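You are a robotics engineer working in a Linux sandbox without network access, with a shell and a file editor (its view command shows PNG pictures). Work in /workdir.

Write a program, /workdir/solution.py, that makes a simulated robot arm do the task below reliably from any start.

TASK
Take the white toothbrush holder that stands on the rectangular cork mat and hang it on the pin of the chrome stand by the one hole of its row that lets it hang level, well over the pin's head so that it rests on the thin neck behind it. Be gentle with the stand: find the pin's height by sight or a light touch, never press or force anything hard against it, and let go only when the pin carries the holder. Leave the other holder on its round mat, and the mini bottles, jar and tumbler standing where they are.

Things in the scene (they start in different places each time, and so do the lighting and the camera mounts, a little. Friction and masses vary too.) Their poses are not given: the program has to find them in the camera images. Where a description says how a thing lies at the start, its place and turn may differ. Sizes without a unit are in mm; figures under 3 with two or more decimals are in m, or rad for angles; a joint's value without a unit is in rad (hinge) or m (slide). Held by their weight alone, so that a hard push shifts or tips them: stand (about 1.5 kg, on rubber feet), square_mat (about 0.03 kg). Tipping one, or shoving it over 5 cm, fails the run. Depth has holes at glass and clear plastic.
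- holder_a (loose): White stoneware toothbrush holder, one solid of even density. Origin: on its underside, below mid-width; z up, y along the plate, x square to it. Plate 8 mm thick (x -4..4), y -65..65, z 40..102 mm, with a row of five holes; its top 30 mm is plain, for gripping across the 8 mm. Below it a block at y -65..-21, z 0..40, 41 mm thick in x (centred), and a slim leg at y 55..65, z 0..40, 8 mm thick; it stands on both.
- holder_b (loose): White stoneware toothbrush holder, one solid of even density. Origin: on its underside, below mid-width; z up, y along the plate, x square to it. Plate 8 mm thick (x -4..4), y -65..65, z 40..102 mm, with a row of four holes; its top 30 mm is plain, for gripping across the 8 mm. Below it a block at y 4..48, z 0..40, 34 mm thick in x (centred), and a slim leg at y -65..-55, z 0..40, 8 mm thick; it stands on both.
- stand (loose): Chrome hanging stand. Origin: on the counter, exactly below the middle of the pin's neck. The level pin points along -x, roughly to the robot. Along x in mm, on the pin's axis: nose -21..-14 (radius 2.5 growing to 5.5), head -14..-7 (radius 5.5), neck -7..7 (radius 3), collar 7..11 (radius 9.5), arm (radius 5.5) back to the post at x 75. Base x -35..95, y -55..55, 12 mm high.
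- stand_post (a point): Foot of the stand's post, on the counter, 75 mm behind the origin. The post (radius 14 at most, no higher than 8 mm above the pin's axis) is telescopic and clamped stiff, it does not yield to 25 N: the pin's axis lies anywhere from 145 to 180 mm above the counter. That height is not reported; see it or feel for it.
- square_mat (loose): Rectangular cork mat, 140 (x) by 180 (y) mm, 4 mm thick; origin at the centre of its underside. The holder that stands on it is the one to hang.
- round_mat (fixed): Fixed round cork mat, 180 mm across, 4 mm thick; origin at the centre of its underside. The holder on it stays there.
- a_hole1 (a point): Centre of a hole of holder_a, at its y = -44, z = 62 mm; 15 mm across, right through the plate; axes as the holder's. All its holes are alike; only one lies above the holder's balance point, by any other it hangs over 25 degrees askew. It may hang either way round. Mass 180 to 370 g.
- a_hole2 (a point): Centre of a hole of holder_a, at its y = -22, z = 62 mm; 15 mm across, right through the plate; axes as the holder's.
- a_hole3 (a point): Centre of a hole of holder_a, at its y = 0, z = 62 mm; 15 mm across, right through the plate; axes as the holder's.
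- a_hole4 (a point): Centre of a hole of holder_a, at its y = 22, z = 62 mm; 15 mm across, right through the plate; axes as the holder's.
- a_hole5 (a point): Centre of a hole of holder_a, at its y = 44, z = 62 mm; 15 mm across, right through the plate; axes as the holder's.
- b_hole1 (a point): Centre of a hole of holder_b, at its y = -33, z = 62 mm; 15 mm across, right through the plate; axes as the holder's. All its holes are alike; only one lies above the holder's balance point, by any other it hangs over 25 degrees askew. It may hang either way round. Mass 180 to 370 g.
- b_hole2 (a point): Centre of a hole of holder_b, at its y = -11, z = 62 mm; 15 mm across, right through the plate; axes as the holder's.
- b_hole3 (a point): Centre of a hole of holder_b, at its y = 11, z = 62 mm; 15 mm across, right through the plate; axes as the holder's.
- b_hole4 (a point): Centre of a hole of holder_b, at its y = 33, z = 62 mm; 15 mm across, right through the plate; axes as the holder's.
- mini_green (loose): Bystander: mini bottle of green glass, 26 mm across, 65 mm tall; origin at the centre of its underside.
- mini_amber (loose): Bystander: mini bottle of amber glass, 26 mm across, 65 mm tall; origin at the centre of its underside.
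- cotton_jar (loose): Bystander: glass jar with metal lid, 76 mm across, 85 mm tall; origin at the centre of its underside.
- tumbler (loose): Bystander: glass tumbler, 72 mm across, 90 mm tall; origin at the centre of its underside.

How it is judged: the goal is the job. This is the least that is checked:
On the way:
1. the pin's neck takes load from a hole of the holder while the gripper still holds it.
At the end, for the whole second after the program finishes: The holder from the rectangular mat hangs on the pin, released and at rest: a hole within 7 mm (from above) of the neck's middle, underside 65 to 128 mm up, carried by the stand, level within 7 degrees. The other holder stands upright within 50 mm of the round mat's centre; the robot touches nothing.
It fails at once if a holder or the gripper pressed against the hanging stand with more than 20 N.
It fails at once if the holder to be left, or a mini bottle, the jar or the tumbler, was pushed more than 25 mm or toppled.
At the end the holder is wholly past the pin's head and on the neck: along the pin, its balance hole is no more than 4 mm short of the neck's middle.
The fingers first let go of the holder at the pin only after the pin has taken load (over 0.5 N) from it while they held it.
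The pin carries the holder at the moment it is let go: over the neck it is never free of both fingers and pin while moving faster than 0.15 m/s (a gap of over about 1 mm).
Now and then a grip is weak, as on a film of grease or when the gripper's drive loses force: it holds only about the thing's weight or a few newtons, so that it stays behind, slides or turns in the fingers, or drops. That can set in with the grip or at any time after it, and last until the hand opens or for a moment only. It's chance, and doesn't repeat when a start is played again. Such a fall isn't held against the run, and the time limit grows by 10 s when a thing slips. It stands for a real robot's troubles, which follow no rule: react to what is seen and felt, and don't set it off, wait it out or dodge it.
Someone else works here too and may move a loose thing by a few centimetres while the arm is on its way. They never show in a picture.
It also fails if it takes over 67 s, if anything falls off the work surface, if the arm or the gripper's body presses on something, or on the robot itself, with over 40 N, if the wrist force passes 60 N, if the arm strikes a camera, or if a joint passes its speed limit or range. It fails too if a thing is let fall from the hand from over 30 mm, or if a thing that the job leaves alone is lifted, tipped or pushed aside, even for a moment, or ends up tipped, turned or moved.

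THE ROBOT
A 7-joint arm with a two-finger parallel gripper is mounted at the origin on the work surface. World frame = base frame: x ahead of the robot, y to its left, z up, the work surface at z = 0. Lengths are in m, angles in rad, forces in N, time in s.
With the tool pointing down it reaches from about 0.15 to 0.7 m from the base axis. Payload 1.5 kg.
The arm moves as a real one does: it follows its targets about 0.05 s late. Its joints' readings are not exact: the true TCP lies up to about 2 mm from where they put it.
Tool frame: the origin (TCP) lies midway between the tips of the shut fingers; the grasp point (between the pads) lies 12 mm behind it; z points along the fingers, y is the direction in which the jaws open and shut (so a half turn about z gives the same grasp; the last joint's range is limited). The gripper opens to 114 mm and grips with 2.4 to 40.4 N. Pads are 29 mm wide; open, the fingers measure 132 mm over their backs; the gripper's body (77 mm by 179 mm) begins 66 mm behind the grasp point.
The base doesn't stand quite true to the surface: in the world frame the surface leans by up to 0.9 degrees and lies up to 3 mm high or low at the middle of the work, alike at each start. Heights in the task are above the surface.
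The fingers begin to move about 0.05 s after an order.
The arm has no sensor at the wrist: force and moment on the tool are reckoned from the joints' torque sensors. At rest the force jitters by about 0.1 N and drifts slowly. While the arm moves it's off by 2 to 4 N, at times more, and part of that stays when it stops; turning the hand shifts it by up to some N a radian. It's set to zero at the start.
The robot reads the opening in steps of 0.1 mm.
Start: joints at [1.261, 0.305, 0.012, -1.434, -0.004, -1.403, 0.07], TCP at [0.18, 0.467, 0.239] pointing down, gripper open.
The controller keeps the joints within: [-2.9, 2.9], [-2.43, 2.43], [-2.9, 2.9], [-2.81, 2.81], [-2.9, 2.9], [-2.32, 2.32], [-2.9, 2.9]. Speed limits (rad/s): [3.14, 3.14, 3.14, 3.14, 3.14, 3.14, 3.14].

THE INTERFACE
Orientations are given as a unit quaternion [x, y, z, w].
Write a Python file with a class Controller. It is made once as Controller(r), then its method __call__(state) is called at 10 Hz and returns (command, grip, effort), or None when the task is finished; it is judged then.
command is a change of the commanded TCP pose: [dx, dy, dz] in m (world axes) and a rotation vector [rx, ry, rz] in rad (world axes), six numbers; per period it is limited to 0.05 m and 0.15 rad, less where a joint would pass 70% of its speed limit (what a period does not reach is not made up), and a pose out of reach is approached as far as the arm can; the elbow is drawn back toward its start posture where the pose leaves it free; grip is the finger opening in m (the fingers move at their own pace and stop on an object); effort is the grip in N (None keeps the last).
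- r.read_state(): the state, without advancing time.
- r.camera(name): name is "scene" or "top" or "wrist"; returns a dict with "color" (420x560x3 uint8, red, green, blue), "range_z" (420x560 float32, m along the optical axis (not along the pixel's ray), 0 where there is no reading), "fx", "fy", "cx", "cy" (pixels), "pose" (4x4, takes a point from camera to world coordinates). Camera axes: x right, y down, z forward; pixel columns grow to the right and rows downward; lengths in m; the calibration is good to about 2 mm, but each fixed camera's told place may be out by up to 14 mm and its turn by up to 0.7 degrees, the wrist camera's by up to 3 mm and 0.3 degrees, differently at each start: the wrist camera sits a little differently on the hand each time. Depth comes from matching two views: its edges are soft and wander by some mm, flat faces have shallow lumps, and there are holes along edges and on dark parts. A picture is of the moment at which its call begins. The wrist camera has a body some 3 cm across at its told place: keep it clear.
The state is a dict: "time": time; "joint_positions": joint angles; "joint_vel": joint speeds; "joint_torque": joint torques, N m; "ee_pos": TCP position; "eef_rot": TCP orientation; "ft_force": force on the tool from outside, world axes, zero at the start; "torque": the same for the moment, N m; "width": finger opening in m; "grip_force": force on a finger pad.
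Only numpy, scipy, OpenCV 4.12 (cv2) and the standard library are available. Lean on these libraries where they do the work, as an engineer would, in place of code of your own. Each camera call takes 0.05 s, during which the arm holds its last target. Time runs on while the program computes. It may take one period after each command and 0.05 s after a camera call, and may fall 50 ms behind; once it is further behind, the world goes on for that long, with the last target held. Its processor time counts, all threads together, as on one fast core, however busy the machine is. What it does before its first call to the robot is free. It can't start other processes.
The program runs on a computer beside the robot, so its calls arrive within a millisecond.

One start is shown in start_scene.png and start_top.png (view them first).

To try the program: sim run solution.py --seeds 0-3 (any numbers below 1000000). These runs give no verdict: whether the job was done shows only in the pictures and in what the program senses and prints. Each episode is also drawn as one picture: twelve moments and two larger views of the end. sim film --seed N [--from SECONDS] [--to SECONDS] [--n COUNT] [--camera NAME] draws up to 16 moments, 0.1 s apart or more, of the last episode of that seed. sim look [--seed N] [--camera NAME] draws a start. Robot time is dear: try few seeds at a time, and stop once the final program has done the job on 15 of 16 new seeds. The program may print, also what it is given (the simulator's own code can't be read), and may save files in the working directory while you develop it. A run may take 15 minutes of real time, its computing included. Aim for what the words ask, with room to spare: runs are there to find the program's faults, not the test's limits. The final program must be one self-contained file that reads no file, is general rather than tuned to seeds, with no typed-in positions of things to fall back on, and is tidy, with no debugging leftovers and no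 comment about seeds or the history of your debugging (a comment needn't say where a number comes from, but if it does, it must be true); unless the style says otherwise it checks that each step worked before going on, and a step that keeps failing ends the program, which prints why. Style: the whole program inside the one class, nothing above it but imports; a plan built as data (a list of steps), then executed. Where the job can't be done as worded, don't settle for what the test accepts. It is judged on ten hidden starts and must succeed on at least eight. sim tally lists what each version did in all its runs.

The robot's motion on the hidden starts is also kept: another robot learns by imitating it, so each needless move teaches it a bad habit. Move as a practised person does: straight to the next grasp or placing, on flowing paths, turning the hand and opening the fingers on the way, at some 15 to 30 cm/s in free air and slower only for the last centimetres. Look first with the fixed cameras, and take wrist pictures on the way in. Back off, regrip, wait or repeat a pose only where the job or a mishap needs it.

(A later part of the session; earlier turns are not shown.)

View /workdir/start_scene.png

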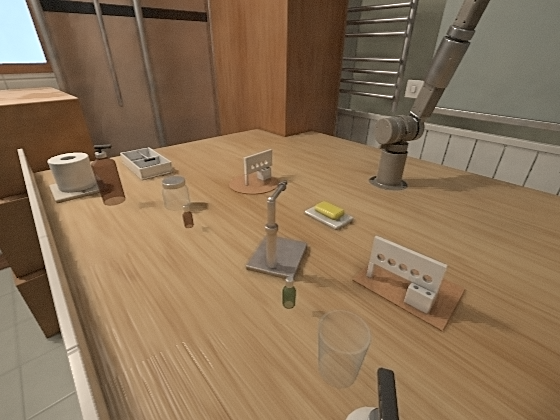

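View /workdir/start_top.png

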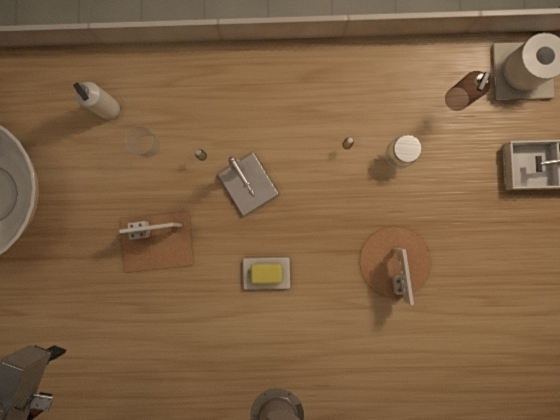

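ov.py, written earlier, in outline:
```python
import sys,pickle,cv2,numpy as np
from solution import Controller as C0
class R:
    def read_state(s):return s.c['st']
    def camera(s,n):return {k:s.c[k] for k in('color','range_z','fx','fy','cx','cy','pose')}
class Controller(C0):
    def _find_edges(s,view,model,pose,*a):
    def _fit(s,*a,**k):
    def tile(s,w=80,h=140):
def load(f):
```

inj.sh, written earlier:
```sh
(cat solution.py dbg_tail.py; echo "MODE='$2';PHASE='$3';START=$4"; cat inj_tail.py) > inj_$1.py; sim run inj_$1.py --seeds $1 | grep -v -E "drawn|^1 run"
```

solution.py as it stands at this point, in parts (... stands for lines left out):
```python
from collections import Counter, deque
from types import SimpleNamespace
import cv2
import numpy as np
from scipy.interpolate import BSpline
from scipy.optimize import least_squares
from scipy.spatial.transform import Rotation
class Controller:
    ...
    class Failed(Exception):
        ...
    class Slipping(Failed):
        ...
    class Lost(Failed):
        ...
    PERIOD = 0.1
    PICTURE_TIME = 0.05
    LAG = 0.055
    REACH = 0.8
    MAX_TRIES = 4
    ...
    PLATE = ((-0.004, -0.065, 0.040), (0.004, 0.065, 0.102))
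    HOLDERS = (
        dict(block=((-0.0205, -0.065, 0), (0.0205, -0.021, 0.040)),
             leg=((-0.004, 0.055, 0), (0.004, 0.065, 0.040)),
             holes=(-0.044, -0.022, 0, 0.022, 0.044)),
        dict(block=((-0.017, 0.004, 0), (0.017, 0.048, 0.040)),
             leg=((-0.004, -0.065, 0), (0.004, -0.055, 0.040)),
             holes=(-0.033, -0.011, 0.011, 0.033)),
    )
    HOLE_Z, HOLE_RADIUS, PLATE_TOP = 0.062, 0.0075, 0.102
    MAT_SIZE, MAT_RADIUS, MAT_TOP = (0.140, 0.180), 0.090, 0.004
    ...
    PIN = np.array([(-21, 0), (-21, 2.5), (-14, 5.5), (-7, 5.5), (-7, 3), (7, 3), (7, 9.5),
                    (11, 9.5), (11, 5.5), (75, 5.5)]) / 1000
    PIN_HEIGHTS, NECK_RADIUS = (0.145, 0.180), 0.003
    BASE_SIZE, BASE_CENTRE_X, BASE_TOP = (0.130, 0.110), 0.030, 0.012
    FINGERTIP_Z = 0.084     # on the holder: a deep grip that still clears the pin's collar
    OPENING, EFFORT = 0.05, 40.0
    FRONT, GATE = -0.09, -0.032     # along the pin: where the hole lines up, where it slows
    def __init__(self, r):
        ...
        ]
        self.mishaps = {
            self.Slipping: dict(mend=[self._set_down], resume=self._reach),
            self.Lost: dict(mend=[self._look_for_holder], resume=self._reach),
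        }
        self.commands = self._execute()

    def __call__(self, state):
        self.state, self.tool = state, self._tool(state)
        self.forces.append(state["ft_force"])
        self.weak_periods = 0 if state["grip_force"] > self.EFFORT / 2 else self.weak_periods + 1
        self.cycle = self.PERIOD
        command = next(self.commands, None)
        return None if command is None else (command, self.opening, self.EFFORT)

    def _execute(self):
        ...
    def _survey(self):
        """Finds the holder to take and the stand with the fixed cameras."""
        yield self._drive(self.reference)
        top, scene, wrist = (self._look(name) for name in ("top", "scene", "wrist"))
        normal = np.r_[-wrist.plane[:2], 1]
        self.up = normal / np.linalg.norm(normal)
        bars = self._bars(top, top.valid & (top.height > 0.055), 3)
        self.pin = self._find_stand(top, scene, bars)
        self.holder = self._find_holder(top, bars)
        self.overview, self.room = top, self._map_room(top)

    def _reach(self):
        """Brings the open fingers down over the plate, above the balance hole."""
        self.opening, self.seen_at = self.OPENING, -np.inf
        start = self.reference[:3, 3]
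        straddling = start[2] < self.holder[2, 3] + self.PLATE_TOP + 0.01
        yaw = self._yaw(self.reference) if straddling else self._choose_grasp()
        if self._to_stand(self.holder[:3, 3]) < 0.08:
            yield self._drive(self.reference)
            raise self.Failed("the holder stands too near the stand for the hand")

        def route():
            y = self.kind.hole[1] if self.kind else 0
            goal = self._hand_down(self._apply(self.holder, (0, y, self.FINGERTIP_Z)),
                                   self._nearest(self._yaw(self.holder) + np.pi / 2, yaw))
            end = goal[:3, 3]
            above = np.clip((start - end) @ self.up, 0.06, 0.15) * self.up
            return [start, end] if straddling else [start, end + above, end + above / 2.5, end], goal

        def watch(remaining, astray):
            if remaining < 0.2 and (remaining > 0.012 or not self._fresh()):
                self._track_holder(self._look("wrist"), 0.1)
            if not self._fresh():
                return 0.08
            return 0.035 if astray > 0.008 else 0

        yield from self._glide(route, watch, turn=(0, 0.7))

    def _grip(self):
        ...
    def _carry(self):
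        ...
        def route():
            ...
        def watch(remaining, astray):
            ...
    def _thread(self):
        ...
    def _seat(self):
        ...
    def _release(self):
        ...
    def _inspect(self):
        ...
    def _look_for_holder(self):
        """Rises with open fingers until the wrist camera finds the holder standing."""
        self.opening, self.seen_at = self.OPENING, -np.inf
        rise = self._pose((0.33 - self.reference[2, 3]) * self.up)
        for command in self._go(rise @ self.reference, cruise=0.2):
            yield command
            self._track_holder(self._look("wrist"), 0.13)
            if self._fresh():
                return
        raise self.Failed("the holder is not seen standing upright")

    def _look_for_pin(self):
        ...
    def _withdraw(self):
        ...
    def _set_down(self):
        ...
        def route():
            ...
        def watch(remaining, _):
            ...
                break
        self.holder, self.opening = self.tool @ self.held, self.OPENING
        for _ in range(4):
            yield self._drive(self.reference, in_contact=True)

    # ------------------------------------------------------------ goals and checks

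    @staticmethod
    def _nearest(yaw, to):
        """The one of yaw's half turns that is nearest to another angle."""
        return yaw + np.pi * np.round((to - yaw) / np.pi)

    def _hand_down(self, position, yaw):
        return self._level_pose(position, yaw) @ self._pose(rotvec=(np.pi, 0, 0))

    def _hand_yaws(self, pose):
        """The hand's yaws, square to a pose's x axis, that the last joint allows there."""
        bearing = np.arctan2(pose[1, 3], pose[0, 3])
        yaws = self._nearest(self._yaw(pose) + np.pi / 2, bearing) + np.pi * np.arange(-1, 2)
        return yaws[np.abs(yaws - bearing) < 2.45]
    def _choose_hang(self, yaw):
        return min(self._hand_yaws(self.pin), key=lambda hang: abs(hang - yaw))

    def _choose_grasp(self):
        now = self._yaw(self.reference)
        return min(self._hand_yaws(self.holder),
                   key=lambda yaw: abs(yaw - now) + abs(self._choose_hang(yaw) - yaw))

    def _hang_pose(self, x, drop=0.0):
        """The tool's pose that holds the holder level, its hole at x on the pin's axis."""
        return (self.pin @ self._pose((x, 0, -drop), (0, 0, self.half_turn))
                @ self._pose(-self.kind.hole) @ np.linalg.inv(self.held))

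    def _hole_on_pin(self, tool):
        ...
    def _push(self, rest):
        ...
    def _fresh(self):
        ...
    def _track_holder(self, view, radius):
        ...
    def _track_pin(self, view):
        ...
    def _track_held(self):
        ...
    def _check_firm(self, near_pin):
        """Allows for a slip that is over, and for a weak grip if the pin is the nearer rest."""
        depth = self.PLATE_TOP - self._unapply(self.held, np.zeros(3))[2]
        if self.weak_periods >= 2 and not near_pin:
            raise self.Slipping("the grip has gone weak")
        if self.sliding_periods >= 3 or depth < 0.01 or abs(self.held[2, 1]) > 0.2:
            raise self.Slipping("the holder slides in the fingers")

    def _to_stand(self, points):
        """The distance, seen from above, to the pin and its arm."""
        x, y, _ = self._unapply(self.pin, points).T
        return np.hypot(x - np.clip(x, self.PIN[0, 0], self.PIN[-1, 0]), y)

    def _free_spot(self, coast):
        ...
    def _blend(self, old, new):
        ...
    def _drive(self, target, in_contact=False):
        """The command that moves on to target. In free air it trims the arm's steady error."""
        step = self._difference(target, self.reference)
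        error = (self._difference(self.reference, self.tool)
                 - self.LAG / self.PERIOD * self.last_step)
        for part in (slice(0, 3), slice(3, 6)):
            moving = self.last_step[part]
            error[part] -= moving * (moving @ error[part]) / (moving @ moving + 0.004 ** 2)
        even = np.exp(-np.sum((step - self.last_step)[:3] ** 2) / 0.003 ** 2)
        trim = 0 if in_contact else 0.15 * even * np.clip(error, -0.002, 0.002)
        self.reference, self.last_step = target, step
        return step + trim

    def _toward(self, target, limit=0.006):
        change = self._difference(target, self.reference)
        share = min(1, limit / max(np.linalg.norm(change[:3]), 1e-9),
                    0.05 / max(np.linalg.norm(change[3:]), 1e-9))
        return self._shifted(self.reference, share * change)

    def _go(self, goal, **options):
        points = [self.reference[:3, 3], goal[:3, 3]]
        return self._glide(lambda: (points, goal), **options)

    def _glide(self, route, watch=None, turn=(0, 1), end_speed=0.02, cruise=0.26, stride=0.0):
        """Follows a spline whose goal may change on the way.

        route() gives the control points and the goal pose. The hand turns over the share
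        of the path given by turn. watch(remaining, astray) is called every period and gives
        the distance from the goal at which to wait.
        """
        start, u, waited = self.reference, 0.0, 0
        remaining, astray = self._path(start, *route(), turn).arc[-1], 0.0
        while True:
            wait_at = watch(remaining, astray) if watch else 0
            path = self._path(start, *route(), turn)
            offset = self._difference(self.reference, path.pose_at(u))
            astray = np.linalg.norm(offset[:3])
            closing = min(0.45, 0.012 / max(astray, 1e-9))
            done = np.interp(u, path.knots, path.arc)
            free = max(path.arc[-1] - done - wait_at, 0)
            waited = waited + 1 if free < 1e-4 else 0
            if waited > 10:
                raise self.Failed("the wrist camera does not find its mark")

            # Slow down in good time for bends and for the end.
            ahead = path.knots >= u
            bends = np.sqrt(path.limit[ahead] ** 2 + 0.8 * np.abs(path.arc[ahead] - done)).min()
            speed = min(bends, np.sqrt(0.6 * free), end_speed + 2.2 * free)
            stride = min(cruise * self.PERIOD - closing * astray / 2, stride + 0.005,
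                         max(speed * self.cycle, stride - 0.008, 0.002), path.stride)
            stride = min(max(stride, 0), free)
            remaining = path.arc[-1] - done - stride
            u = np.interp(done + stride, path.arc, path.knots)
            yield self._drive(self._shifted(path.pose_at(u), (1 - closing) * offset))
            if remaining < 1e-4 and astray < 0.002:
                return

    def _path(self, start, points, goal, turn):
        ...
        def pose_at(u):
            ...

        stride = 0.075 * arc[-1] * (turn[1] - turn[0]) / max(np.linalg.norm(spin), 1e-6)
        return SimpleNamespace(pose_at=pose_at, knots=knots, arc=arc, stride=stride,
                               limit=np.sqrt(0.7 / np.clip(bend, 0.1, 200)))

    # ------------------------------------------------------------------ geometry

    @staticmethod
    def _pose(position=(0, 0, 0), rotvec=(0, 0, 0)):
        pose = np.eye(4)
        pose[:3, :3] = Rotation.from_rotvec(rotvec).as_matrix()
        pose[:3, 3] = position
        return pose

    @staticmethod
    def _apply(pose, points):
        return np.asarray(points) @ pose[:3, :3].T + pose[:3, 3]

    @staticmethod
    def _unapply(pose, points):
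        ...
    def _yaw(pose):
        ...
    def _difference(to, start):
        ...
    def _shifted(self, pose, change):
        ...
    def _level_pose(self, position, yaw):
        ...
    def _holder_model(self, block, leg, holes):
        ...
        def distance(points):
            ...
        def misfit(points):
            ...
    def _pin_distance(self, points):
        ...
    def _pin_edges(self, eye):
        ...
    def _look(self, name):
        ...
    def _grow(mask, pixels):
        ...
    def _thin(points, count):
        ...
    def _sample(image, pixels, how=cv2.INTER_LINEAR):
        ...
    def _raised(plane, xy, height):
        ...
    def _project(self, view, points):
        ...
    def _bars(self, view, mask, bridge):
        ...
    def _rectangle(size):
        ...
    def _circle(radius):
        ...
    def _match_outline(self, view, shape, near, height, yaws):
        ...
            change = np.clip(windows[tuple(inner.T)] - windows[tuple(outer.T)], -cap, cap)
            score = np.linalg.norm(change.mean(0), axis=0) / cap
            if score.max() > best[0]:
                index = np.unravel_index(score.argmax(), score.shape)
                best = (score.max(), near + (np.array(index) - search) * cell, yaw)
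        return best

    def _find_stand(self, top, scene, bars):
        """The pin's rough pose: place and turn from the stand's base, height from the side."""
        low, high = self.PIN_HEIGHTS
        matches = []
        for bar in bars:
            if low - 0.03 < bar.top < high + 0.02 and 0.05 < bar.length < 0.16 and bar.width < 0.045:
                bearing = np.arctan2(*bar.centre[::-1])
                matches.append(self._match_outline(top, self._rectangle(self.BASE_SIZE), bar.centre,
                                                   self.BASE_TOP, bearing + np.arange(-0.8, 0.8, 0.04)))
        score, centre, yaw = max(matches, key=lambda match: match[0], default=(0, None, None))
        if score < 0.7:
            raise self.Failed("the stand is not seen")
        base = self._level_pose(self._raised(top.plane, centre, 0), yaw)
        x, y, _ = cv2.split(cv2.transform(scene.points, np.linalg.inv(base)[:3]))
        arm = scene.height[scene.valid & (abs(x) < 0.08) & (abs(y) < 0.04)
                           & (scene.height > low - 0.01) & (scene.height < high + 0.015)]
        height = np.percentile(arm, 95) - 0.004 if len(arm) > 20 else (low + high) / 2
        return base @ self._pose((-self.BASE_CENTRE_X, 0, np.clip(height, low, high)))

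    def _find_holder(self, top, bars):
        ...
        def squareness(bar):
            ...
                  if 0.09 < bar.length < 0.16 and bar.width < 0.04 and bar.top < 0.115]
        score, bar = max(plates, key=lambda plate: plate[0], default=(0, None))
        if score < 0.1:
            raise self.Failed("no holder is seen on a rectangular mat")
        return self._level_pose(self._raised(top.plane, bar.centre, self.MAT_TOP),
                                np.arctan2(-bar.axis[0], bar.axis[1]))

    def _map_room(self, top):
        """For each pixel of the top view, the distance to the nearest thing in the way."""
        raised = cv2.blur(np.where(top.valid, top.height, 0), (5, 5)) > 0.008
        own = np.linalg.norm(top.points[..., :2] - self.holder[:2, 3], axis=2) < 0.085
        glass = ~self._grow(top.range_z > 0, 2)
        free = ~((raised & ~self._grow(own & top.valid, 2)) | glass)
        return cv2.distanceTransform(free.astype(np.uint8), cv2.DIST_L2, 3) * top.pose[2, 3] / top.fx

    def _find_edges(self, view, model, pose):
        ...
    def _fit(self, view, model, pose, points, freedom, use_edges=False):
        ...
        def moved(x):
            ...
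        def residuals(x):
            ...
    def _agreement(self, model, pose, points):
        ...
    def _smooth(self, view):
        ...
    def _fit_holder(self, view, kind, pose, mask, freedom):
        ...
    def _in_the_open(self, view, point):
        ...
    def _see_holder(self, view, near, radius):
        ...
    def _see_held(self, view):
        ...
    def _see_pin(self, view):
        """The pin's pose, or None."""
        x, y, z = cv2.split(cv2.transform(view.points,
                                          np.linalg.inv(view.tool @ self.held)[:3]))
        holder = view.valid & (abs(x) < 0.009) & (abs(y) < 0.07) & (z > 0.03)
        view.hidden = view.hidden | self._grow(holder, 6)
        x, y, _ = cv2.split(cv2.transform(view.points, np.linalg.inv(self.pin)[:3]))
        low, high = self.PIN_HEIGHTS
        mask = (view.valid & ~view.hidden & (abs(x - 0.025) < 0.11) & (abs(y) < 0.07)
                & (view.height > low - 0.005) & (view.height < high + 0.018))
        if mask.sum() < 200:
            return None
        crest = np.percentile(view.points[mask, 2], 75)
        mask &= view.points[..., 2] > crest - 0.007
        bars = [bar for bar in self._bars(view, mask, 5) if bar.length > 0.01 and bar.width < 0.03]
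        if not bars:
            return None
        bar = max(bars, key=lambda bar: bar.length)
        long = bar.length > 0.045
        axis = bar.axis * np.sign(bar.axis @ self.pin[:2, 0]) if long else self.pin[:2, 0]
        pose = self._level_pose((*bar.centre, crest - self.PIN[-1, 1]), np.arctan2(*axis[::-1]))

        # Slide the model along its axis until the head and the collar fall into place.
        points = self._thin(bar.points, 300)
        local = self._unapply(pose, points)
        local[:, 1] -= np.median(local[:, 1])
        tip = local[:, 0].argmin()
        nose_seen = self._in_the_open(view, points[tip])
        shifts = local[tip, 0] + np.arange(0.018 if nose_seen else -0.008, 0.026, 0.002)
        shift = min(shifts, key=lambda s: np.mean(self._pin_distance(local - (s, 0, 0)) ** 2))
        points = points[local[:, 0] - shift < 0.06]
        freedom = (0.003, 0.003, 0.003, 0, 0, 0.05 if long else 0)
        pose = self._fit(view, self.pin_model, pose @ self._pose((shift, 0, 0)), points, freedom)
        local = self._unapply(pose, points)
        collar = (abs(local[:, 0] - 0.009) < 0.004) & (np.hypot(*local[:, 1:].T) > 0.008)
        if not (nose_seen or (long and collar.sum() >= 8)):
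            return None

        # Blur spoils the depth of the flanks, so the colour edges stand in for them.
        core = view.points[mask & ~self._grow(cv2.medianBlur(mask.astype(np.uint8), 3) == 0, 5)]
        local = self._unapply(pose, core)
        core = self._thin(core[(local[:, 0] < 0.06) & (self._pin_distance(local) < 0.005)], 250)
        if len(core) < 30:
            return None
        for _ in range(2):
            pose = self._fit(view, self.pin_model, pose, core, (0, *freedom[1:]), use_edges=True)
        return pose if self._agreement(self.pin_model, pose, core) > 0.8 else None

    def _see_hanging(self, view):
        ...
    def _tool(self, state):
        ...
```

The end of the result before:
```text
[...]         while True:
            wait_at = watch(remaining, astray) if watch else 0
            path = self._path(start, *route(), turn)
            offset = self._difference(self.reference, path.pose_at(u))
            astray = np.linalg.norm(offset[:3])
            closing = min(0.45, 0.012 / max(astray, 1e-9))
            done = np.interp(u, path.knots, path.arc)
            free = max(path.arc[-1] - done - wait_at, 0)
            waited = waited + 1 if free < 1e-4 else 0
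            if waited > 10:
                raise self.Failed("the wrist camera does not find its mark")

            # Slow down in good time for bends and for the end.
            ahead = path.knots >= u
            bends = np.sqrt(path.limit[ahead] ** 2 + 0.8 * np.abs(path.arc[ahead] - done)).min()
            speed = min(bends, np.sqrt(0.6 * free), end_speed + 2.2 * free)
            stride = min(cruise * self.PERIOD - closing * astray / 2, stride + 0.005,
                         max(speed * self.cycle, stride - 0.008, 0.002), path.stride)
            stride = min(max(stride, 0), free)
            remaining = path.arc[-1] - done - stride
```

```bash
cd /workdir; python3 - <<'E'
s=open('solution.py').read()
def rep(a,b):
    global s
    assert s.count(a)==1,a
    s=s.replace(a,b)
def between(a,b,new):
    global s
    i=s.index(a);j=s.index(b,i);s=s[:i]+new+s[j:]
rep('''        bars = self._bars(top, top.valid & (top.height > 0.055), 3)
        self.pin = self._find_stand(top, scene, bars)
        self.holder = self._find_holder(top, bars)
''','''        self.pin = self._find_stand(top, scene)
        self.holder = self._find_holder(top, scene)
''')
between("    def _find_stand(","    def _map_room(",'''    def _best_blob(self, slices, rate, enough):
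        """The best rating of any blob, from the first (view, height) slice with a good one."""
        for view, level in slices:
            ratings = map(rate, self._bars(view, view.valid & (view.height > level), 3))
            best = max(filter(None, ratings), key=lambda rating: rating[0], default=None)
            if best and best[0] > enough:
                return best
        return None

    def _find_stand(self, top, scene):
        """The pin's rough pose: place and turn from the stand's base, height from the side."""
        low, high = self.PIN_HEIGHTS

        def rate(bar):
            if not (low - 0.03 < bar.top < high + 0.02 and bar.length < 0.16 and bar.width < 0.05):
                return None
            yaws = np.arctan2(*bar.centre[::-1]) + np.arange(-0.8, 0.8, 0.04)
            return self._match_outline(top, self._rectangle(self.BASE_SIZE), bar.centre,
                                       self.BASE_TOP, yaws)

        best = self._best_blob([(top, 0.055), (top, 0.115), (scene, 0.125)], rate, 0.9)
        if best is None:
            raise self.Failed("the stand is not seen")
        base = self._level_pose(self._raised(top.plane, best[1], 0), best[2])
        x, y, _ = self._coordinates(scene, base)
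        arm = scene.height[scene.valid & (abs(x) < 0.08) & (abs(y) < 0.04)
                           & (scene.height > low - 0.01) & (scene.height < high + 0.015)]
        height = np.percentile(arm, 95) - 0.004 if len(arm) > 20 else (low + high) / 2
        return base @ self._pose((-self.BASE_CENTRE_X, 0, np.clip(height, low, high)))

    def _find_holder(self, top, scene):
        """The rough pose of the holder whose mat is a rectangle rather than a circle."""
        def rate(bar):
            if not (0.09 < bar.length < 0.16 and bar.width < 0.045 and bar.top < 0.115):
                return None
            square, circle = (
                self._match_outline(top, shape, bar.centre, self.MAT_TOP, yaws)[0]
                for shape, yaws in ((self._rectangle(self.MAT_SIZE), np.arange(0, np.pi, 0.07)),
                                    (self._circle(self.MAT_RADIUS), [0])))
            return square - circle, bar

        best = self._best_blob([(top, 0.055), (top, 0.075), (scene, 0.09)], rate, 0.15)
        if best is None:
            raise self.Failed("no holder is seen on a rectangular mat")
        bar = best[1]
        return self._level_pose(self._raised(top.plane, bar.centre, self.MAT_TOP),
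                                np.arctan2(-bar.axis[0], bar.axis[1]))

''')
import re
s=re.sub(r"cv2\.split\(cv2\.transform\(view\.points,\s+np\.linalg\.inv\((.*?)\)\[:3\]\)\)",r"self._coordinates(view, \1)",s)
rep('''    @staticmethod
    def _grow(''','''    @staticmethod
    def _coordinates(view, frame):
        """Three images: each pixel's x, y and z in a frame."""
        return cv2.split(cv2.transform(view.points, np.linalg.inv(frame)[:3]))

    @staticmethod
    def _grow(''')
rep("np.arange(0.018 if nose_seen else -0.008, 0.026, 0.002)","np.arange(-0.008 if long else 0.018, 0.026, 0.002)")
rep("def _hang_pose(self, x, drop=0.0):","def _hang_pose(self, x):")
rep("(x, 0, -drop)","(x, 0, 0)")
rep("        straddling = start[2] < self.holder[2, 3] + self.PLATE_TOP + 0.01\n","        straddling = self._straddling()\n")
rep("self._to_stand(self.holder[:3, 3]) < 0.08","self._to_stand(self.holder[:3, 3]) < 0.09")
rep('''            if self._fresh():
                return
''','''            clear = self.tool[2, 3] > self.holder[2, 3] + self.PLATE_TOP + 0.025
            if self._fresh() and (clear or self._straddling()):
                return
''')
rep('''    def _to_stand(''','''    def _straddling(self):
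        """Whether the standing holder's plate is between the open fingers."""
        x, y, z = self._unapply(self.holder, self.reference[:3, 3])
        return abs(x) < 0.012 and abs(y) < 0.065 and z < self.PLATE_TOP + 0.01

    def _to_stand(''')
rep('''            return [start, end] if straddling else [start, end + above, end + above / 2.5, end], goal
''','''            via = [] if straddling else [end + above, end + above / 2.5]
            return [start, *via, end], goal
''')
rep('''        for part in (slice(0, 3), slice(3, 6)):
''','''
        # Error along the motion, or while the speed changes, is mostly lag: leave it out.
        for part in (slice(0, 3), slice(3, 6)):
''')
rep('''    def _toward(self, target, limit=0.006):
''','''    def _toward(self, target, limit=0.006):
        """A small move from the present reference toward a pose."""
''')
rep('''    def _go(self, goal, **options):
''','''    def _go(self, goal, **options):
        """Glides to a fixed pose in a straight line."""
''')
rep('''        the distance from the goal at which to wait.
''','''        the distance from the goal at which to wait. stride is the last period's advance.
''')
open('solution.py','w').write(s)
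E
cat > sv.py <<'E'
from ov import *
import glob,time
L=[]
for f in sorted(glob.glob('data/s_*')):
    d=pickle.load(open(f,'rb'));L.append([dict(d[n],st=d['state']) for n in('top','scene')])
for f in sorted(glob.glob('data/r_*.pkl.000')):L.append(pickle.load(open(f,'rb'))[:2])
for a,b in L:
    r=R();r.c=a;C=Controller(r);C.up=np.array([0,0,1.]);top=C._look('top');r.c=b;sc=C._look('scene');B=C._best_blob;out=[]
    def bb(sl,rate,e):
        for x in sl:
            o=B([x],rate,-9);out.append('-' if o is None else '%.2f%s'%(o[0],np.round((o[1].centre if len(o)==2 else o[1])*1e3).astype(int)))
        return B(sl,rate,e)
    C._best_blob=bb;C._find_stand(top,sc);out.append('|');C._find_holder(top,sc);print(*out)
E
python3 sv.py; awk 'length>100' solution.py; sed -n '/# -* vision/,$p' solution.py
```

```text
1.43[690  60] 1.43[690  60] - | 0.68[326 355] 0.73[327 352] 0.70[304 359]
1.46[637  27] 1.48[638  28] 1.48[637  28] | 0.82[510 235] 0.83[508 232] 0.83[500 244]
1.44[632  76] 1.43[632  76] - | 0.38[ 388 -345] 0.37[ 389 -344] 0.39[ 396 -374]
1.55[567  -7] 1.54[565  -7] 1.56[566  -8] | 0.73[422 349] 0.71[424 350] 0.67[402 342]
1.34[587  95] 1.33[586  95] 1.32[588  97] | 0.70[ 350 -322] 0.71[ 350 -320] 0.72[ 361 -325]
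1.65[568 -25] 1.66[570 -25] 1.65[569 -25] | 0.96[425 259] 0.97[425 259] 0.98[431 266]
1.47[650 123] 1.46[649 124] 1.46[651 124] | 0.56[ 565 -359] 0.58[ 563 -356] 0.59[ 575 -356]
1.58[624 -62] 1.60[624 -63] 1.56[625 -62] | 0.31[523 226] 0.30[523 224] 0.36[516 232]
1.49[536  99] 1.50[534  99] 1.49[536  99] | 0.51[ 468 -261] 0.51[ 466 -261] 0.52[ 464 -257]
1.60[551 -15] 1.59[552 -14] 1.60[552 -16] | 0.23[ 444 -244] 0.22[ 444 -242] -0.41[393 335]
1.56[ 542 -104] 1.58[ 542 -104] - | 1.01[ 409 -375] 1.03[ 409 -371] -0.62[431 196]
1.72[520 144] 1.71[520 144] 1.71[520 143] | 0.45[355 385] 0.47[355 382] 0.44[353 371]
1.63[667  94] 1.63[668  94] 1.60[668  94] | 0.30[521 423] 0.29[520 421] 0.29[521 406]
1.64[642  89] 1.64[643  87] 1.64[642  87] | 0.37[376 282] 0.40[375 280] 0.37[370 271]
1.58[628  16] 1.63[627  16] 1.59[628  15] | 0.41[ 547 -403] 0.39[ 545 -401] 0.42[ 550 -394]
1.39[620  19] 1.40[621  17] 1.41[621  17] | 0.44[520 386] 0.45[521 381] 0.42[536 371]
1.60[628 -67] 1.59[628 -67] 1.61[628 -67] | 0.28[544 346] 0.27[542 348] 0.26[523 337]
1.61[673 -37] 1.63[671 -37] - | 0.42[562 244] 0.42[561 240] 0.39[558 235]
        return cv2.distanceTransform(free.astype(np.uint8), cv2.DIST_L2, 3) * top.pose[2, 3] / top.fx
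            if self._in_the_open(view, self._apply(middle, (0, side * bar.length / 2, self.PLATE_TOP)))]
    # -------------------------------------------------------------------- vision

    def _look(self, name):
        """Takes a picture and adds world points and their heights over the counter."""
        state = self.r.read_state()
        tool = self._tool(state)
        view = SimpleNamespace(**self.r.camera(name), tool=tool)
        self.cycle = self.PERIOD + self.PICTURE_TIME
        z = view.range_z
        rows, cols = np.indices(z.shape, np.float32)
        local = cv2.merge([(cols - view.cx) / view.fx * z, (rows - view.cy) / view.fy * z, z])
        view.points = cv2.transform(local, view.pose[:3])
        view.valid = (z > 0) & (np.hypot(view.points[..., 0], view.points[..., 1]) < self.REACH)

        low = view.points[::6, ::6][view.valid[::6, ::6]]
        low = low[np.abs(low[:, 2]) < 0.04]
        terms, keep = np.c_[low[:, :2], np.ones(len(low))], np.ones(len(low), bool)
        for _ in range(5):
            view.plane = np.linalg.lstsq(terms[keep], low[keep, 2], rcond=None)[0]
            error = np.abs(low[:, 2] - terms @ view.plane)
            keep = error <= 3 * np.median(error)
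        view.height = view.points @ np.float32([*-view.plane[:2], 1]) - view.plane[2]

        view.hidden = np.zeros(z.shape, bool)
        if name == "wrist":
            self.counter = view.plane
            view.in_tool = cv2.transform(view.points, np.linalg.inv(tool)[:3])
            x, y, down = cv2.split(view.in_tool)
            beyond_pads = abs(y) - state["width"] / 2
            fingers = ((down < 0.003) & (abs(x) < 0.018)
                       & (beyond_pads > -0.008) & (beyond_pads < 0.016 - down / 2))
            hand = (z > 0) & (fingers | (down < -0.05))
            view.hidden = self._grow(hand, 5)
            view.valid &= ~view.hidden
        return view

    @staticmethod
    def _coordinates(view, frame):
        """Three images: each pixel's x, y and z in a frame."""
        return cv2.split(cv2.transform(view.points, np.linalg.inv(frame)[:3]))

    @staticmethod
    def _grow(mask, pixels):
        return cv2.dilate(mask.astype(np.uint8), np.ones((2 * pixels + 1,) * 2, np.uint8)) > 0

    @staticmethod
    def _thin(points, count):
        return points[np.linspace(0, len(points) - 1, min(count, len(points))).astype(int)]

    @staticmethod
    def _sample(image, pixels, how=cv2.INTER_LINEAR):
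        return cv2.remap(image, pixels.astype(np.float32), None, how,
                         borderMode=cv2.BORDER_REPLICATE)

    @staticmethod
    def _raised(plane, xy, height):
        """World points at a height over the counter's plane."""
        z = xy @ plane[:2] + plane[2] + height
        return np.concatenate([xy, np.asarray(z)[..., None]], -1)

    def _project(self, view, points):
        local = self._unapply(view.pose, points)
        return local[..., :2] / local[..., 2:] * (view.fx, view.fy) + (view.cx, view.cy)

    def _bars(self, view, mask, bridge):
        """The blobs of a mask, each with its extent along and across its long axis."""
        count, labels = cv2.connectedComponents(self._grow(mask, bridge).astype(np.uint8))
        labels, points, heights = labels[mask], view.points[mask], view.height[mask]
        bars = []
        for label in range(1, count):
            blob = points[labels == label].astype(float)
            if len(blob) < 30:
                continue
            axes = np.linalg.eigh(np.cov(blob[:, :2].T))[1].T[::-1]
            low, high = np.percentile(blob[:, :2] @ axes.T, (1, 99), axis=0)
            bars.append(SimpleNamespace(
                points=blob, centre=(low + high) / 2 @ axes, axis=axes[0],
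                length=(high - low)[0], width=(high - low)[1],
                top=np.percentile(heights[labels == label], 85)))
        return bars

    @staticmethod
    def _rectangle(size):
        t, one = np.linspace(-0.85, 0.85, 12), np.ones(12)
        unit = np.r_[np.c_[one, t], np.c_[-one, t], np.c_[t, one], np.c_[t, -one]]
        return unit * size / 2, np.trunc(unit)

    @staticmethod
    def _circle(radius):
        angle = np.linspace(0, 2 * np.pi, 48, endpoint=False)
        normals = np.c_[np.cos(angle), np.sin(angle)]
        return radius * normals, normals

    def _match_outline(self, view, shape, near, height, yaws):
        """Where a flat shape's outline best follows a change of colour: score, centre, yaw."""
        cell, search, half, cap = 0.002, 32, 96, 0.04
        ticks = np.arange(-half, half + 1) * cell
        grid = np.stack(np.meshgrid(ticks, ticks, indexing="ij"), -1) + near
        pixels = self._project(view, self._raised(view.plane, grid, height))
        log = np.log(self._sample(view.color, pixels).astype(np.float32) + 8)
        tint = cv2.GaussianBlur(np.dstack([log.mean(2) / 4, np.diff(log, axis=2)]), (0, 0), 0.8)
        windows = np.lib.stride_tricks.sliding_window_view(tint, (2 * search + 1,) * 2, (0, 1))
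        points, normals = shape
        best = (0, near, 0)
        for yaw in yaws:
            turn = self._pose(rotvec=(0, 0, yaw))[:2, :2]
            inner, outer = (np.rint((points + step * normals) @ turn.T / cell).astype(int)
                            + half - search for step in (-0.003, 0.003))
            change = np.clip(windows[tuple(inner.T)] - windows[tuple(outer.T)], -cap, cap)
            score = np.linalg.norm(change.mean(0), axis=0) / cap
            if score.max() > best[0]:
                index = np.unravel_index(score.argmax(), score.shape)
                best = (score.max(), near + (np.array(index) - search) * cell, yaw)
        return best

    def _best_blob(self, slices, rate, enough):
        """The best rating of any blob, from the first (view, height) slice with a good one."""
        for view, level in slices:
            ratings = map(rate, self._bars(view, view.valid & (view.height > level), 3))
            best = max(filter(None, ratings), key=lambda rating: rating[0], default=None)
            if best and best[0] > enough:
                return best
        return None

    def _find_stand(self, top, scene):
        """The pin's rough pose: place and turn from the stand's base, height from the side."""
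        low, high = self.PIN_HEIGHTS

        def rate(bar):
            if not (low - 0.03 < bar.top < high + 0.02 and bar.length < 0.16 and bar.width < 0.05):
                return None
            yaws = np.arctan2(*bar.centre[::-1]) + np.arange(-0.8, 0.8, 0.04)
            return self._match_outline(top, self._rectangle(self.BASE_SIZE), bar.centre,
                                       self.BASE_TOP, yaws)

        best = self._best_blob([(top, 0.055), (top, 0.115), (scene, 0.125)], rate, 0.9)
        if best is None:
            raise self.Failed("the stand is not seen")
        base = self._level_pose(self._raised(top.plane, best[1], 0), best[2])
        x, y, _ = self._coordinates(scene, base)
        arm = scene.height[scene.valid & (abs(x) < 0.08) & (abs(y) < 0.04)
                           & (scene.height > low - 0.01) & (scene.height < high + 0.015)]
        height = np.percentile(arm, 95) - 0.004 if len(arm) > 20 else (low + high) / 2
        return base @ self._pose((-self.BASE_CENTRE_X, 0, np.clip(height, low, high)))

    def _find_holder(self, top, scene):
        """The rough pose of the holder whose mat is a rectangle rather than a circle."""
        def rate(bar):
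            if not (0.09 < bar.length < 0.16 and bar.width < 0.045 and bar.top < 0.115):
                return None
            square, circle = (
                self._match_outline(top, shape, bar.centre, self.MAT_TOP, yaws)[0]
                for shape, yaws in ((self._rectangle(self.MAT_SIZE), np.arange(0, np.pi, 0.07)),
                                    (self._circle(self.MAT_RADIUS), [0])))
            return square - circle, bar

        best = self._best_blob([(top, 0.055), (top, 0.075), (scene, 0.09)], rate, 0.15)
        if best is None:
            raise self.Failed("no holder is seen on a rectangular mat")
        bar = best[1]
        return self._level_pose(self._raised(top.plane, bar.centre, self.MAT_TOP),
                                np.arctan2(-bar.axis[0], bar.axis[1]))

    def _map_room(self, top):
        """For each pixel of the top view, the distance to the nearest thing in the way."""
        raised = cv2.blur(np.where(top.valid, top.height, 0), (5, 5)) > 0.008
        own = np.linalg.norm(top.points[..., :2] - self.holder[:2, 3], axis=2) < 0.085
        glass = ~self._grow(top.range_z > 0, 2)
        free = ~((raised & ~self._grow(own & top.valid, 2)) | glass)
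        return cv2.distanceTransform(free.astype(np.uint8), cv2.DIST_L2, 3) * top.pose[2, 3] / top.fx

    def _find_edges(self, view, model, pose):
        """Pairs the model's visible edge points with the nearest colour edges."""
        eye = self._unapply(pose, view.pose[:3, 3])
        points, tangents = model.edges(eye)
        world = self._apply(pose, points)
        pixels = self._project(view, world)
        along = self._project(view, self._apply(pose, points + 1e-4 * tangents)) - pixels
        normals = along[:, ::-1] * (1, -1) / np.linalg.norm(along, axis=1, keepdims=True)

        offsets = np.arange(-5, 5.1, 0.25)
        lines = pixels[:, None] + offsets[:, None] * normals[:, None]
        colour = self._sample(cv2.GaussianBlur(view.color.astype(np.float32), (0, 0), 0.7), lines)
        slope = np.linalg.norm(colour[:, 4:] - colour[:, :-4], axis=2)
        peak = (slope * np.exp(-(offsets[2:-2] / 4) ** 2)).argmax(1)
        index = np.arange(len(points))

        depth = self._unapply(view.pose, world)[:, 2]
        seen = self._sample(view.range_z, pixels[None], cv2.INTER_NEAREST)[0]
        usable = (slope[index, peak] > 5) & (peak > 0) & (peak < slope.shape[1] - 1)
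        usable &= ((pixels > 5) & (pixels < np.array(view.range_z.shape[::-1]) - 6)).all(1)
        usable &= self._sample(view.hidden.astype(np.uint8), pixels[None])[0] == 0
        usable &= (seen == 0) | (seen > depth - 0.012)
        for share in (0.02, 0.05, 0.1, 0.2):
            usable &= model.distance(points + share * (eye - points)) > -0.0002
        normals = normals * depth[:, None] / view.fx
        return points[usable], lines[index, peak + 2][usable], normals[usable]

    def _fit(self, view, model, pose, points, freedom, use_edges=False):
        """Refines a pose. freedom: how far (m, rad) it may readily move in each own axis."""
        freedom = np.array(freedom)
        free = freedom > 0
        edges = self._find_edges(view, model, pose) if use_edges else None

        def moved(x):
            change = np.zeros(6)
            change[free] = x * freedom[free]
            return pose @ self._pose(change[:3], change[3:])

        def residuals(x):
            trial = moved(x)
            parts = [x, model.misfit(self._unapply(trial, points)) / 0.001]
            if edges:
                anchors, pixels, normals = edges
                miss = self._project(view, self._apply(trial, anchors)) - pixels
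                parts.append((miss * normals).sum(1) / 0.0003)
            return np.concatenate(parts)

        return moved(least_squares(residuals, np.zeros(free.sum()), loss="soft_l1",
                                   ftol=1e-3, max_nfev=12).x)

    def _agreement(self, model, pose, points):
        """The share of the points that lie on the model."""
        return np.mean(np.abs(model.distance(self._unapply(pose, points))) < 0.002)

    def _smooth(self, view):
        """Pixels well away from jumps and folds in depth, where it can be trusted."""
        z = cv2.medianBlur(view.range_z, 3)
        spread = cv2.morphologyEx(z, cv2.MORPH_GRADIENT, np.ones((5, 5), np.uint8))
        return spread < 0.005

    def _fit_holder(self, view, kind, pose, mask, freedom):
        """The holder's refined pose, or None if the masked points do not bear it out."""
        points = self._thin(view.points[mask & self._smooth(view)], 300)
        close = points[np.abs(kind.misfit(self._unapply(pose, points))) < 0.004]
        if len(close) < 60:
            return None
        for _ in range(2):
            pose = self._fit(view, kind, pose, close, freedom, use_edges=True)
        return pose if self._agreement(kind, pose, points) > 0.75 else None

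    def _in_the_open(self, view, point):
        """Whether a point is seen clear of the hand and of the picture's border."""
        blind = np.pad(view.hidden[1:-1, 1:-1], 1, constant_values=True)
        pixel = self._project(view, point)[None, None]
        return not self._sample(self._grow(blind, 10).astype(np.uint8), pixel)[0, 0]

    def _see_holder(self, view, near, radius):
        """Kind and pose of the holder standing near a place, or None."""
        top = self.PLATE_TOP + self.MAT_TOP / 2
        bars = [bar for bar in self._bars(view, view.valid & (abs(view.height - top) < 0.008), 2)
                if bar.width < 0.016 and (0.05 if self.kind else 0.124) < bar.length < 0.14
                and np.linalg.norm(bar.centre - near) < radius]
        if not bars:
            return None
        bar = max(bars, key=lambda bar: bar.length)
        base = np.median(bar.points[:, 2]) - self.PLATE_TOP
        middle = self._level_pose((*bar.centre, base), np.arctan2(-bar.axis[0], bar.axis[1]))
        x, y, z = self._coordinates(view, middle)
        mask = view.valid & (abs(x) < 0.026) & (abs(y) < 0.135 - bar.length / 2) & (z > 0.015)
        block = self._thin(view.points[mask & (abs(x) > 0.008) & (abs(z - 0.04) < 0.005)], 200)
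        if len(block) < 60:
            return None

        # One end of the plate may be hidden; the block tells the kind and the way round.
        slack = max(0.064 - bar.length / 2, 0)
        shifts = [0] if bar.length > 0.124 else [
            -side * slack for side in (-1, 1)
            if self._in_the_open(view, self._apply(middle, (0, side * bar.length / 2, self.PLATE_TOP)))]
        if len(shifts) != 1:
            return None
        kinds = self.kinds if shifts == [0] else [self.kind]
        guesses = [(kind, middle @ self._pose((0, shifts[0], 0), (0, 0, turn)))
                   for kind in kinds for turn in (0, np.pi)]
        misfits = [np.abs(kind.misfit(self._unapply(pose, block))).mean() for kind, pose in guesses]
        best, second = np.argsort(misfits)[:2]
        if misfits[second] - misfits[best] < 0.001:
            return None
        kind, pose = guesses[best]
        pose = self._fit_holder(view, kind, pose, mask, (0.003, 0.002, 0.003, 0.01, 0, 0.03))
        if pose is None or self._agreement(kind, pose, block) < 0.75:
            return None
        return kind, pose

    def _see_held(self, view):
        """The holder's pose in the tool's frame, wherever it has slid or turned; or None."""
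        x, y, z = cv2.split(view.in_tool)
        middle = self.held[1, 3]
        strip = (view.valid & (abs(y - middle) < 0.0025) & (x > 0) & (x < 0.11)
                 & (abs(z - (self.held[2, 3] - self.PLATE_TOP)) < 0.05))
        profile = view.in_tool[strip & self._smooth(view)][:, ::2]
        if len(profile) < 100:
            return None

        # The plate's top edge gives height and tilt, its end near the camera the rest.
        line = cv2.fitLine(self._thin(profile, 200), cv2.DIST_WELSCH, 0.001, 1e-4, 1e-3).ravel()
        along, centre = line[:2] * np.sign(line[0]), line[2:]
        up = np.array([along[1], -along[0]])
        profile = view.in_tool[strip][:, ::2] - centre
        on_top = profile[np.abs(profile @ up) < 0.002]
        if len(on_top) < 100:
            return None
        end = np.percentile(on_top @ along, 99.7)
        origin = centre + (end - self.PLATE[1][1]) * along - self.PLATE_TOP * up
        y_axis = np.sign(self.held[0, 1]) * np.insert(along, 1, 0)
        z_axis = np.insert(up, 1, 0)
        held = self._pose(np.insert(origin, 1, middle))
        held[:3, :3] = np.c_[np.cross(y_axis, z_axis), y_axis, z_axis]

        pose = view.tool @ held
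        x, y, z = self._coordinates(view, pose)
        mask = (view.valid & (abs(x) < 0.022) & (abs(y) < 0.075) & (z > 0.03) & (z < 0.11)
                & ((abs(x) < 0.005) | (z < 0.046)))
        pose = self._fit_holder(view, self.kind, pose, mask, (0.003, 0.002, 0.003, 0.05, 0, 0.005))
        return None if pose is None else np.linalg.inv(view.tool) @ pose

    def _see_pin(self, view):
        """The pin's pose, or None."""
        x, y, z = self._coordinates(view, view.tool @ self.held)
        holder = view.valid & (abs(x) < 0.009) & (abs(y) < 0.07) & (z > 0.03)
        view.hidden = view.hidden | self._grow(holder, 6)
        x, y, _ = self._coordinates(view, self.pin)
        low, high = self.PIN_HEIGHTS
        mask = (view.valid & ~view.hidden & (abs(x - 0.025) < 0.11) & (abs(y) < 0.07)
                & (view.height > low - 0.005) & (view.height < high + 0.018))
        if mask.sum() < 200:
            return None
        crest = np.percentile(view.points[mask, 2], 75)
        mask &= view.points[..., 2] > crest - 0.007
        bars = [bar for bar in self._bars(view, mask, 5) if bar.length > 0.01 and bar.width < 0.03]
        if not bars:
            return None
        bar = max(bars, key=lambda bar: bar.length)
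        long = bar.length > 0.045
        axis = bar.axis * np.sign(bar.axis @ self.pin[:2, 0]) if long else self.pin[:2, 0]
        pose = self._level_pose((*bar.centre, crest - self.PIN[-1, 1]), np.arctan2(*axis[::-1]))

        # Slide the model along its axis until the head and the collar fall into place.
        points = self._thin(bar.points, 300)
        local = self._unapply(pose, points)
        local[:, 1] -= np.median(local[:, 1])
        tip = local[:, 0].argmin()
        nose_seen = self._in_the_open(view, points[tip])
        shifts = local[tip, 0] + np.arange(-0.008 if long else 0.018, 0.026, 0.002)
        shift = min(shifts, key=lambda s: np.mean(self._pin_distance(local - (s, 0, 0)) ** 2))
        points = points[local[:, 0] - shift < 0.06]
        freedom = (0.003, 0.003, 0.003, 0, 0, 0.05 if long else 0)
        pose = self._fit(view, self.pin_model, pose @ self._pose((shift, 0, 0)), points, freedom)
        local = self._unapply(pose, points)
        collar = (abs(local[:, 0] - 0.009) < 0.004) & (np.hypot(*local[:, 1:].T) > 0.008)
        if not (nose_seen or (long and collar.sum() >= 8)):
            return None

        # Blur spoils the depth of the flanks, so the colour edges stand in for them.
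        core = view.points[mask & ~self._grow(cv2.medianBlur(mask.astype(np.uint8), 3) == 0, 5)]
        local = self._unapply(pose, core)
        core = self._thin(core[(local[:, 0] < 0.06) & (self._pin_distance(local) < 0.005)], 250)
        if len(core) < 30:
            return None
        for _ in range(2):
            pose = self._fit(view, self.pin_model, pose, core, (0, *freedom[1:]), use_edges=True)
        return pose if self._agreement(self.pin_model, pose, core) > 0.8 else None

    def _see_hanging(self, view):
        """From the plate's top edge: the hole's place along and over the pin, and the tilt."""
        local = cv2.transform(view.points, np.linalg.inv(self.pin)[:3])
        x, y, z = cv2.split(local)
        top = local[view.valid & self._smooth(view) & (abs(x) < 0.03) & (abs(y) < 0.09)
                    & (abs(z - 0.035) < 0.015)]
        if len(top) < 100:
            raise self.Failed("the holder is not seen on the pin")
        along, height = np.polyfit(top[:, 1], top[:, ::2], 1).T
        return along[1], height[1] - (self.PLATE_TOP - self.HOLE_Z), np.arctan(height[0])

    def _tool(self, state):
        return self._pose(state["ee_pos"], Rotation.from_quat(state["eef_rot"]).as_rotvec())
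```

```bash
cd /workdir; python3 - <<'E'
s=open('solution.py').read()
def rep(a,b):
    global s
    assert s.count(a)==1,a
    s=s.replace(a,b)
rep("(scene, 0.09)], rate, 0.15)","(scene, 0.09)], rate, 0)")
rep('''        return cv2.distanceTransform(free.astype(np.uint8), cv2.DIST_L2, 3) * top.pose[2, 3] / top.fx
''','''        pixels = cv2.distanceTransform(free.astype(np.uint8), cv2.DIST_L2, 3)
        return pixels * top.pose[2, 3] / top.fx
''')
rep('''        shifts = [0] if bar.length > 0.124 else [
            -side * slack for side in (-1, 1)
            if self._in_the_open(view, self._apply(middle, (0, side * bar.length / 2, self.PLATE_TOP)))]
        if len(shifts) != 1:
            return None
        kinds = self.kinds if shifts == [0] else [self.kind]
        guesses = [(kind, middle @ self._pose((0, shifts[0], 0), (0, 0, turn)))
''','''        kinds, shift = self.kinds, 0
        if bar.length < whole:
            ends = [y for y in (-bar.length / 2, bar.length / 2)
                    if self._in_the_open(view, self._apply(middle, (0, y, self.PLATE_TOP)))]
            if len(ends) != 1:
                return None
            kinds, shift = [self.kind], ends[0] - np.copysign(0.064, ends[0])
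        guesses = [(kind, middle @ self._pose((0, shift, 0), (0, 0, turn)))
''')
rep("        slack = max(0.064 - bar.length / 2, 0)\n","")
rep("        top = self.PLATE_TOP + self.MAT_TOP / 2\n","        top, whole = self.PLATE_TOP + self.MAT_TOP / 2, 0.124\n")
rep("else 0.124) <","else whole) <")
open('solution.py','w').write(s)
s=open('inj_tail.py').read()
s=s.replace("    def __call__","""    def _find_stand(s,*a): return s._pose((.03,-.028,0) if MODE=='off' else (0,0,0))@super()._find_stand(*a)
    def _find_holder(s,*a): return s._pose((-.028,.03,0) if MODE=='off' else (0,0,0))@super()._find_holder(*a)
    def __call__""")
open('inj_tail.py','w').write(s)
E
rm data/r_*; (sh inj.sh 20 drop carry 1 & sh inj.sh 21 weak carry 10 & sh inj.sh 22 weak thread 1 & sh inj.sh 23 off carry 0; wait)
```

```text
seed 23: ran (12.08 s, 0.18 s of it while the program computed)
  peaks (forces smoothed over 0.04 s; joint_speed as a share of its limit): {'wrist_N': 7.04, 'joint_speed': 0.6}; upsets: ['stand was moved 27 mm at 4.7 s']
  printed:
    inject 0.0
    10.7 s: the holder hangs -0.5 mm from the neck's middle, its hole 4.7 mm below the pin's axis, 0.0 degrees off level
    /workdir/data/r_20748077735.pkl
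seed 22: ran (14.71 s, 0.16 s of it while the program computed)
  peaks (forces smoothed over 0.04 s; joint_speed as a share of its limit): {'wrist_N': 9.91, 'joint_speed': 0.38}
  printed:
    inject 7.2583
    13.4 s: the holder hangs -0.5 mm from the neck's middle, its hole 4.6 mm below the pin's axis, -0.9 degrees off level
    /workdir/data/r_20748075943.pkl
seed 21: ran (15.6 s, 0.2 s of it while the program computed)
  peaks (forces smoothed over 0.04 s; joint_speed as a share of its limit): {'wrist_N': 7.03, 'joint_speed': 0.5}
  printed:
    inject 5.1
    5.3 s: carry: the grip has gone weak
    14.2 s: the holder hangs 0.4 mm from the neck's middle, its hole 4.4 mm below the pin's axis, -0.1 degrees off level
    /workdir/data/r_20748393146.pkl
seed 20: ran (18.92 s, 0.17 s of it while the program computed)
  peaks (forces smoothed over 0.04 s; joint_speed as a share of its limit): {'wrist_N': 5.82, 'joint_speed': 0.39}; upsets: ['stand was moved 26 mm at 11.4 s']
  printed:
    inject 3.7167
    4.1 s: carry: the grip has gone weak
    6.0 s: carry: the grip has gone weak
    8.0 s: carry: the grip has gone weak
    17.6 s: the holder hangs -0.3 mm from the neck's middle, its hole 4.5 mm below the pin's axis, 1.8 degrees off level
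    /workdir/data/r_20748085132.pkl
```

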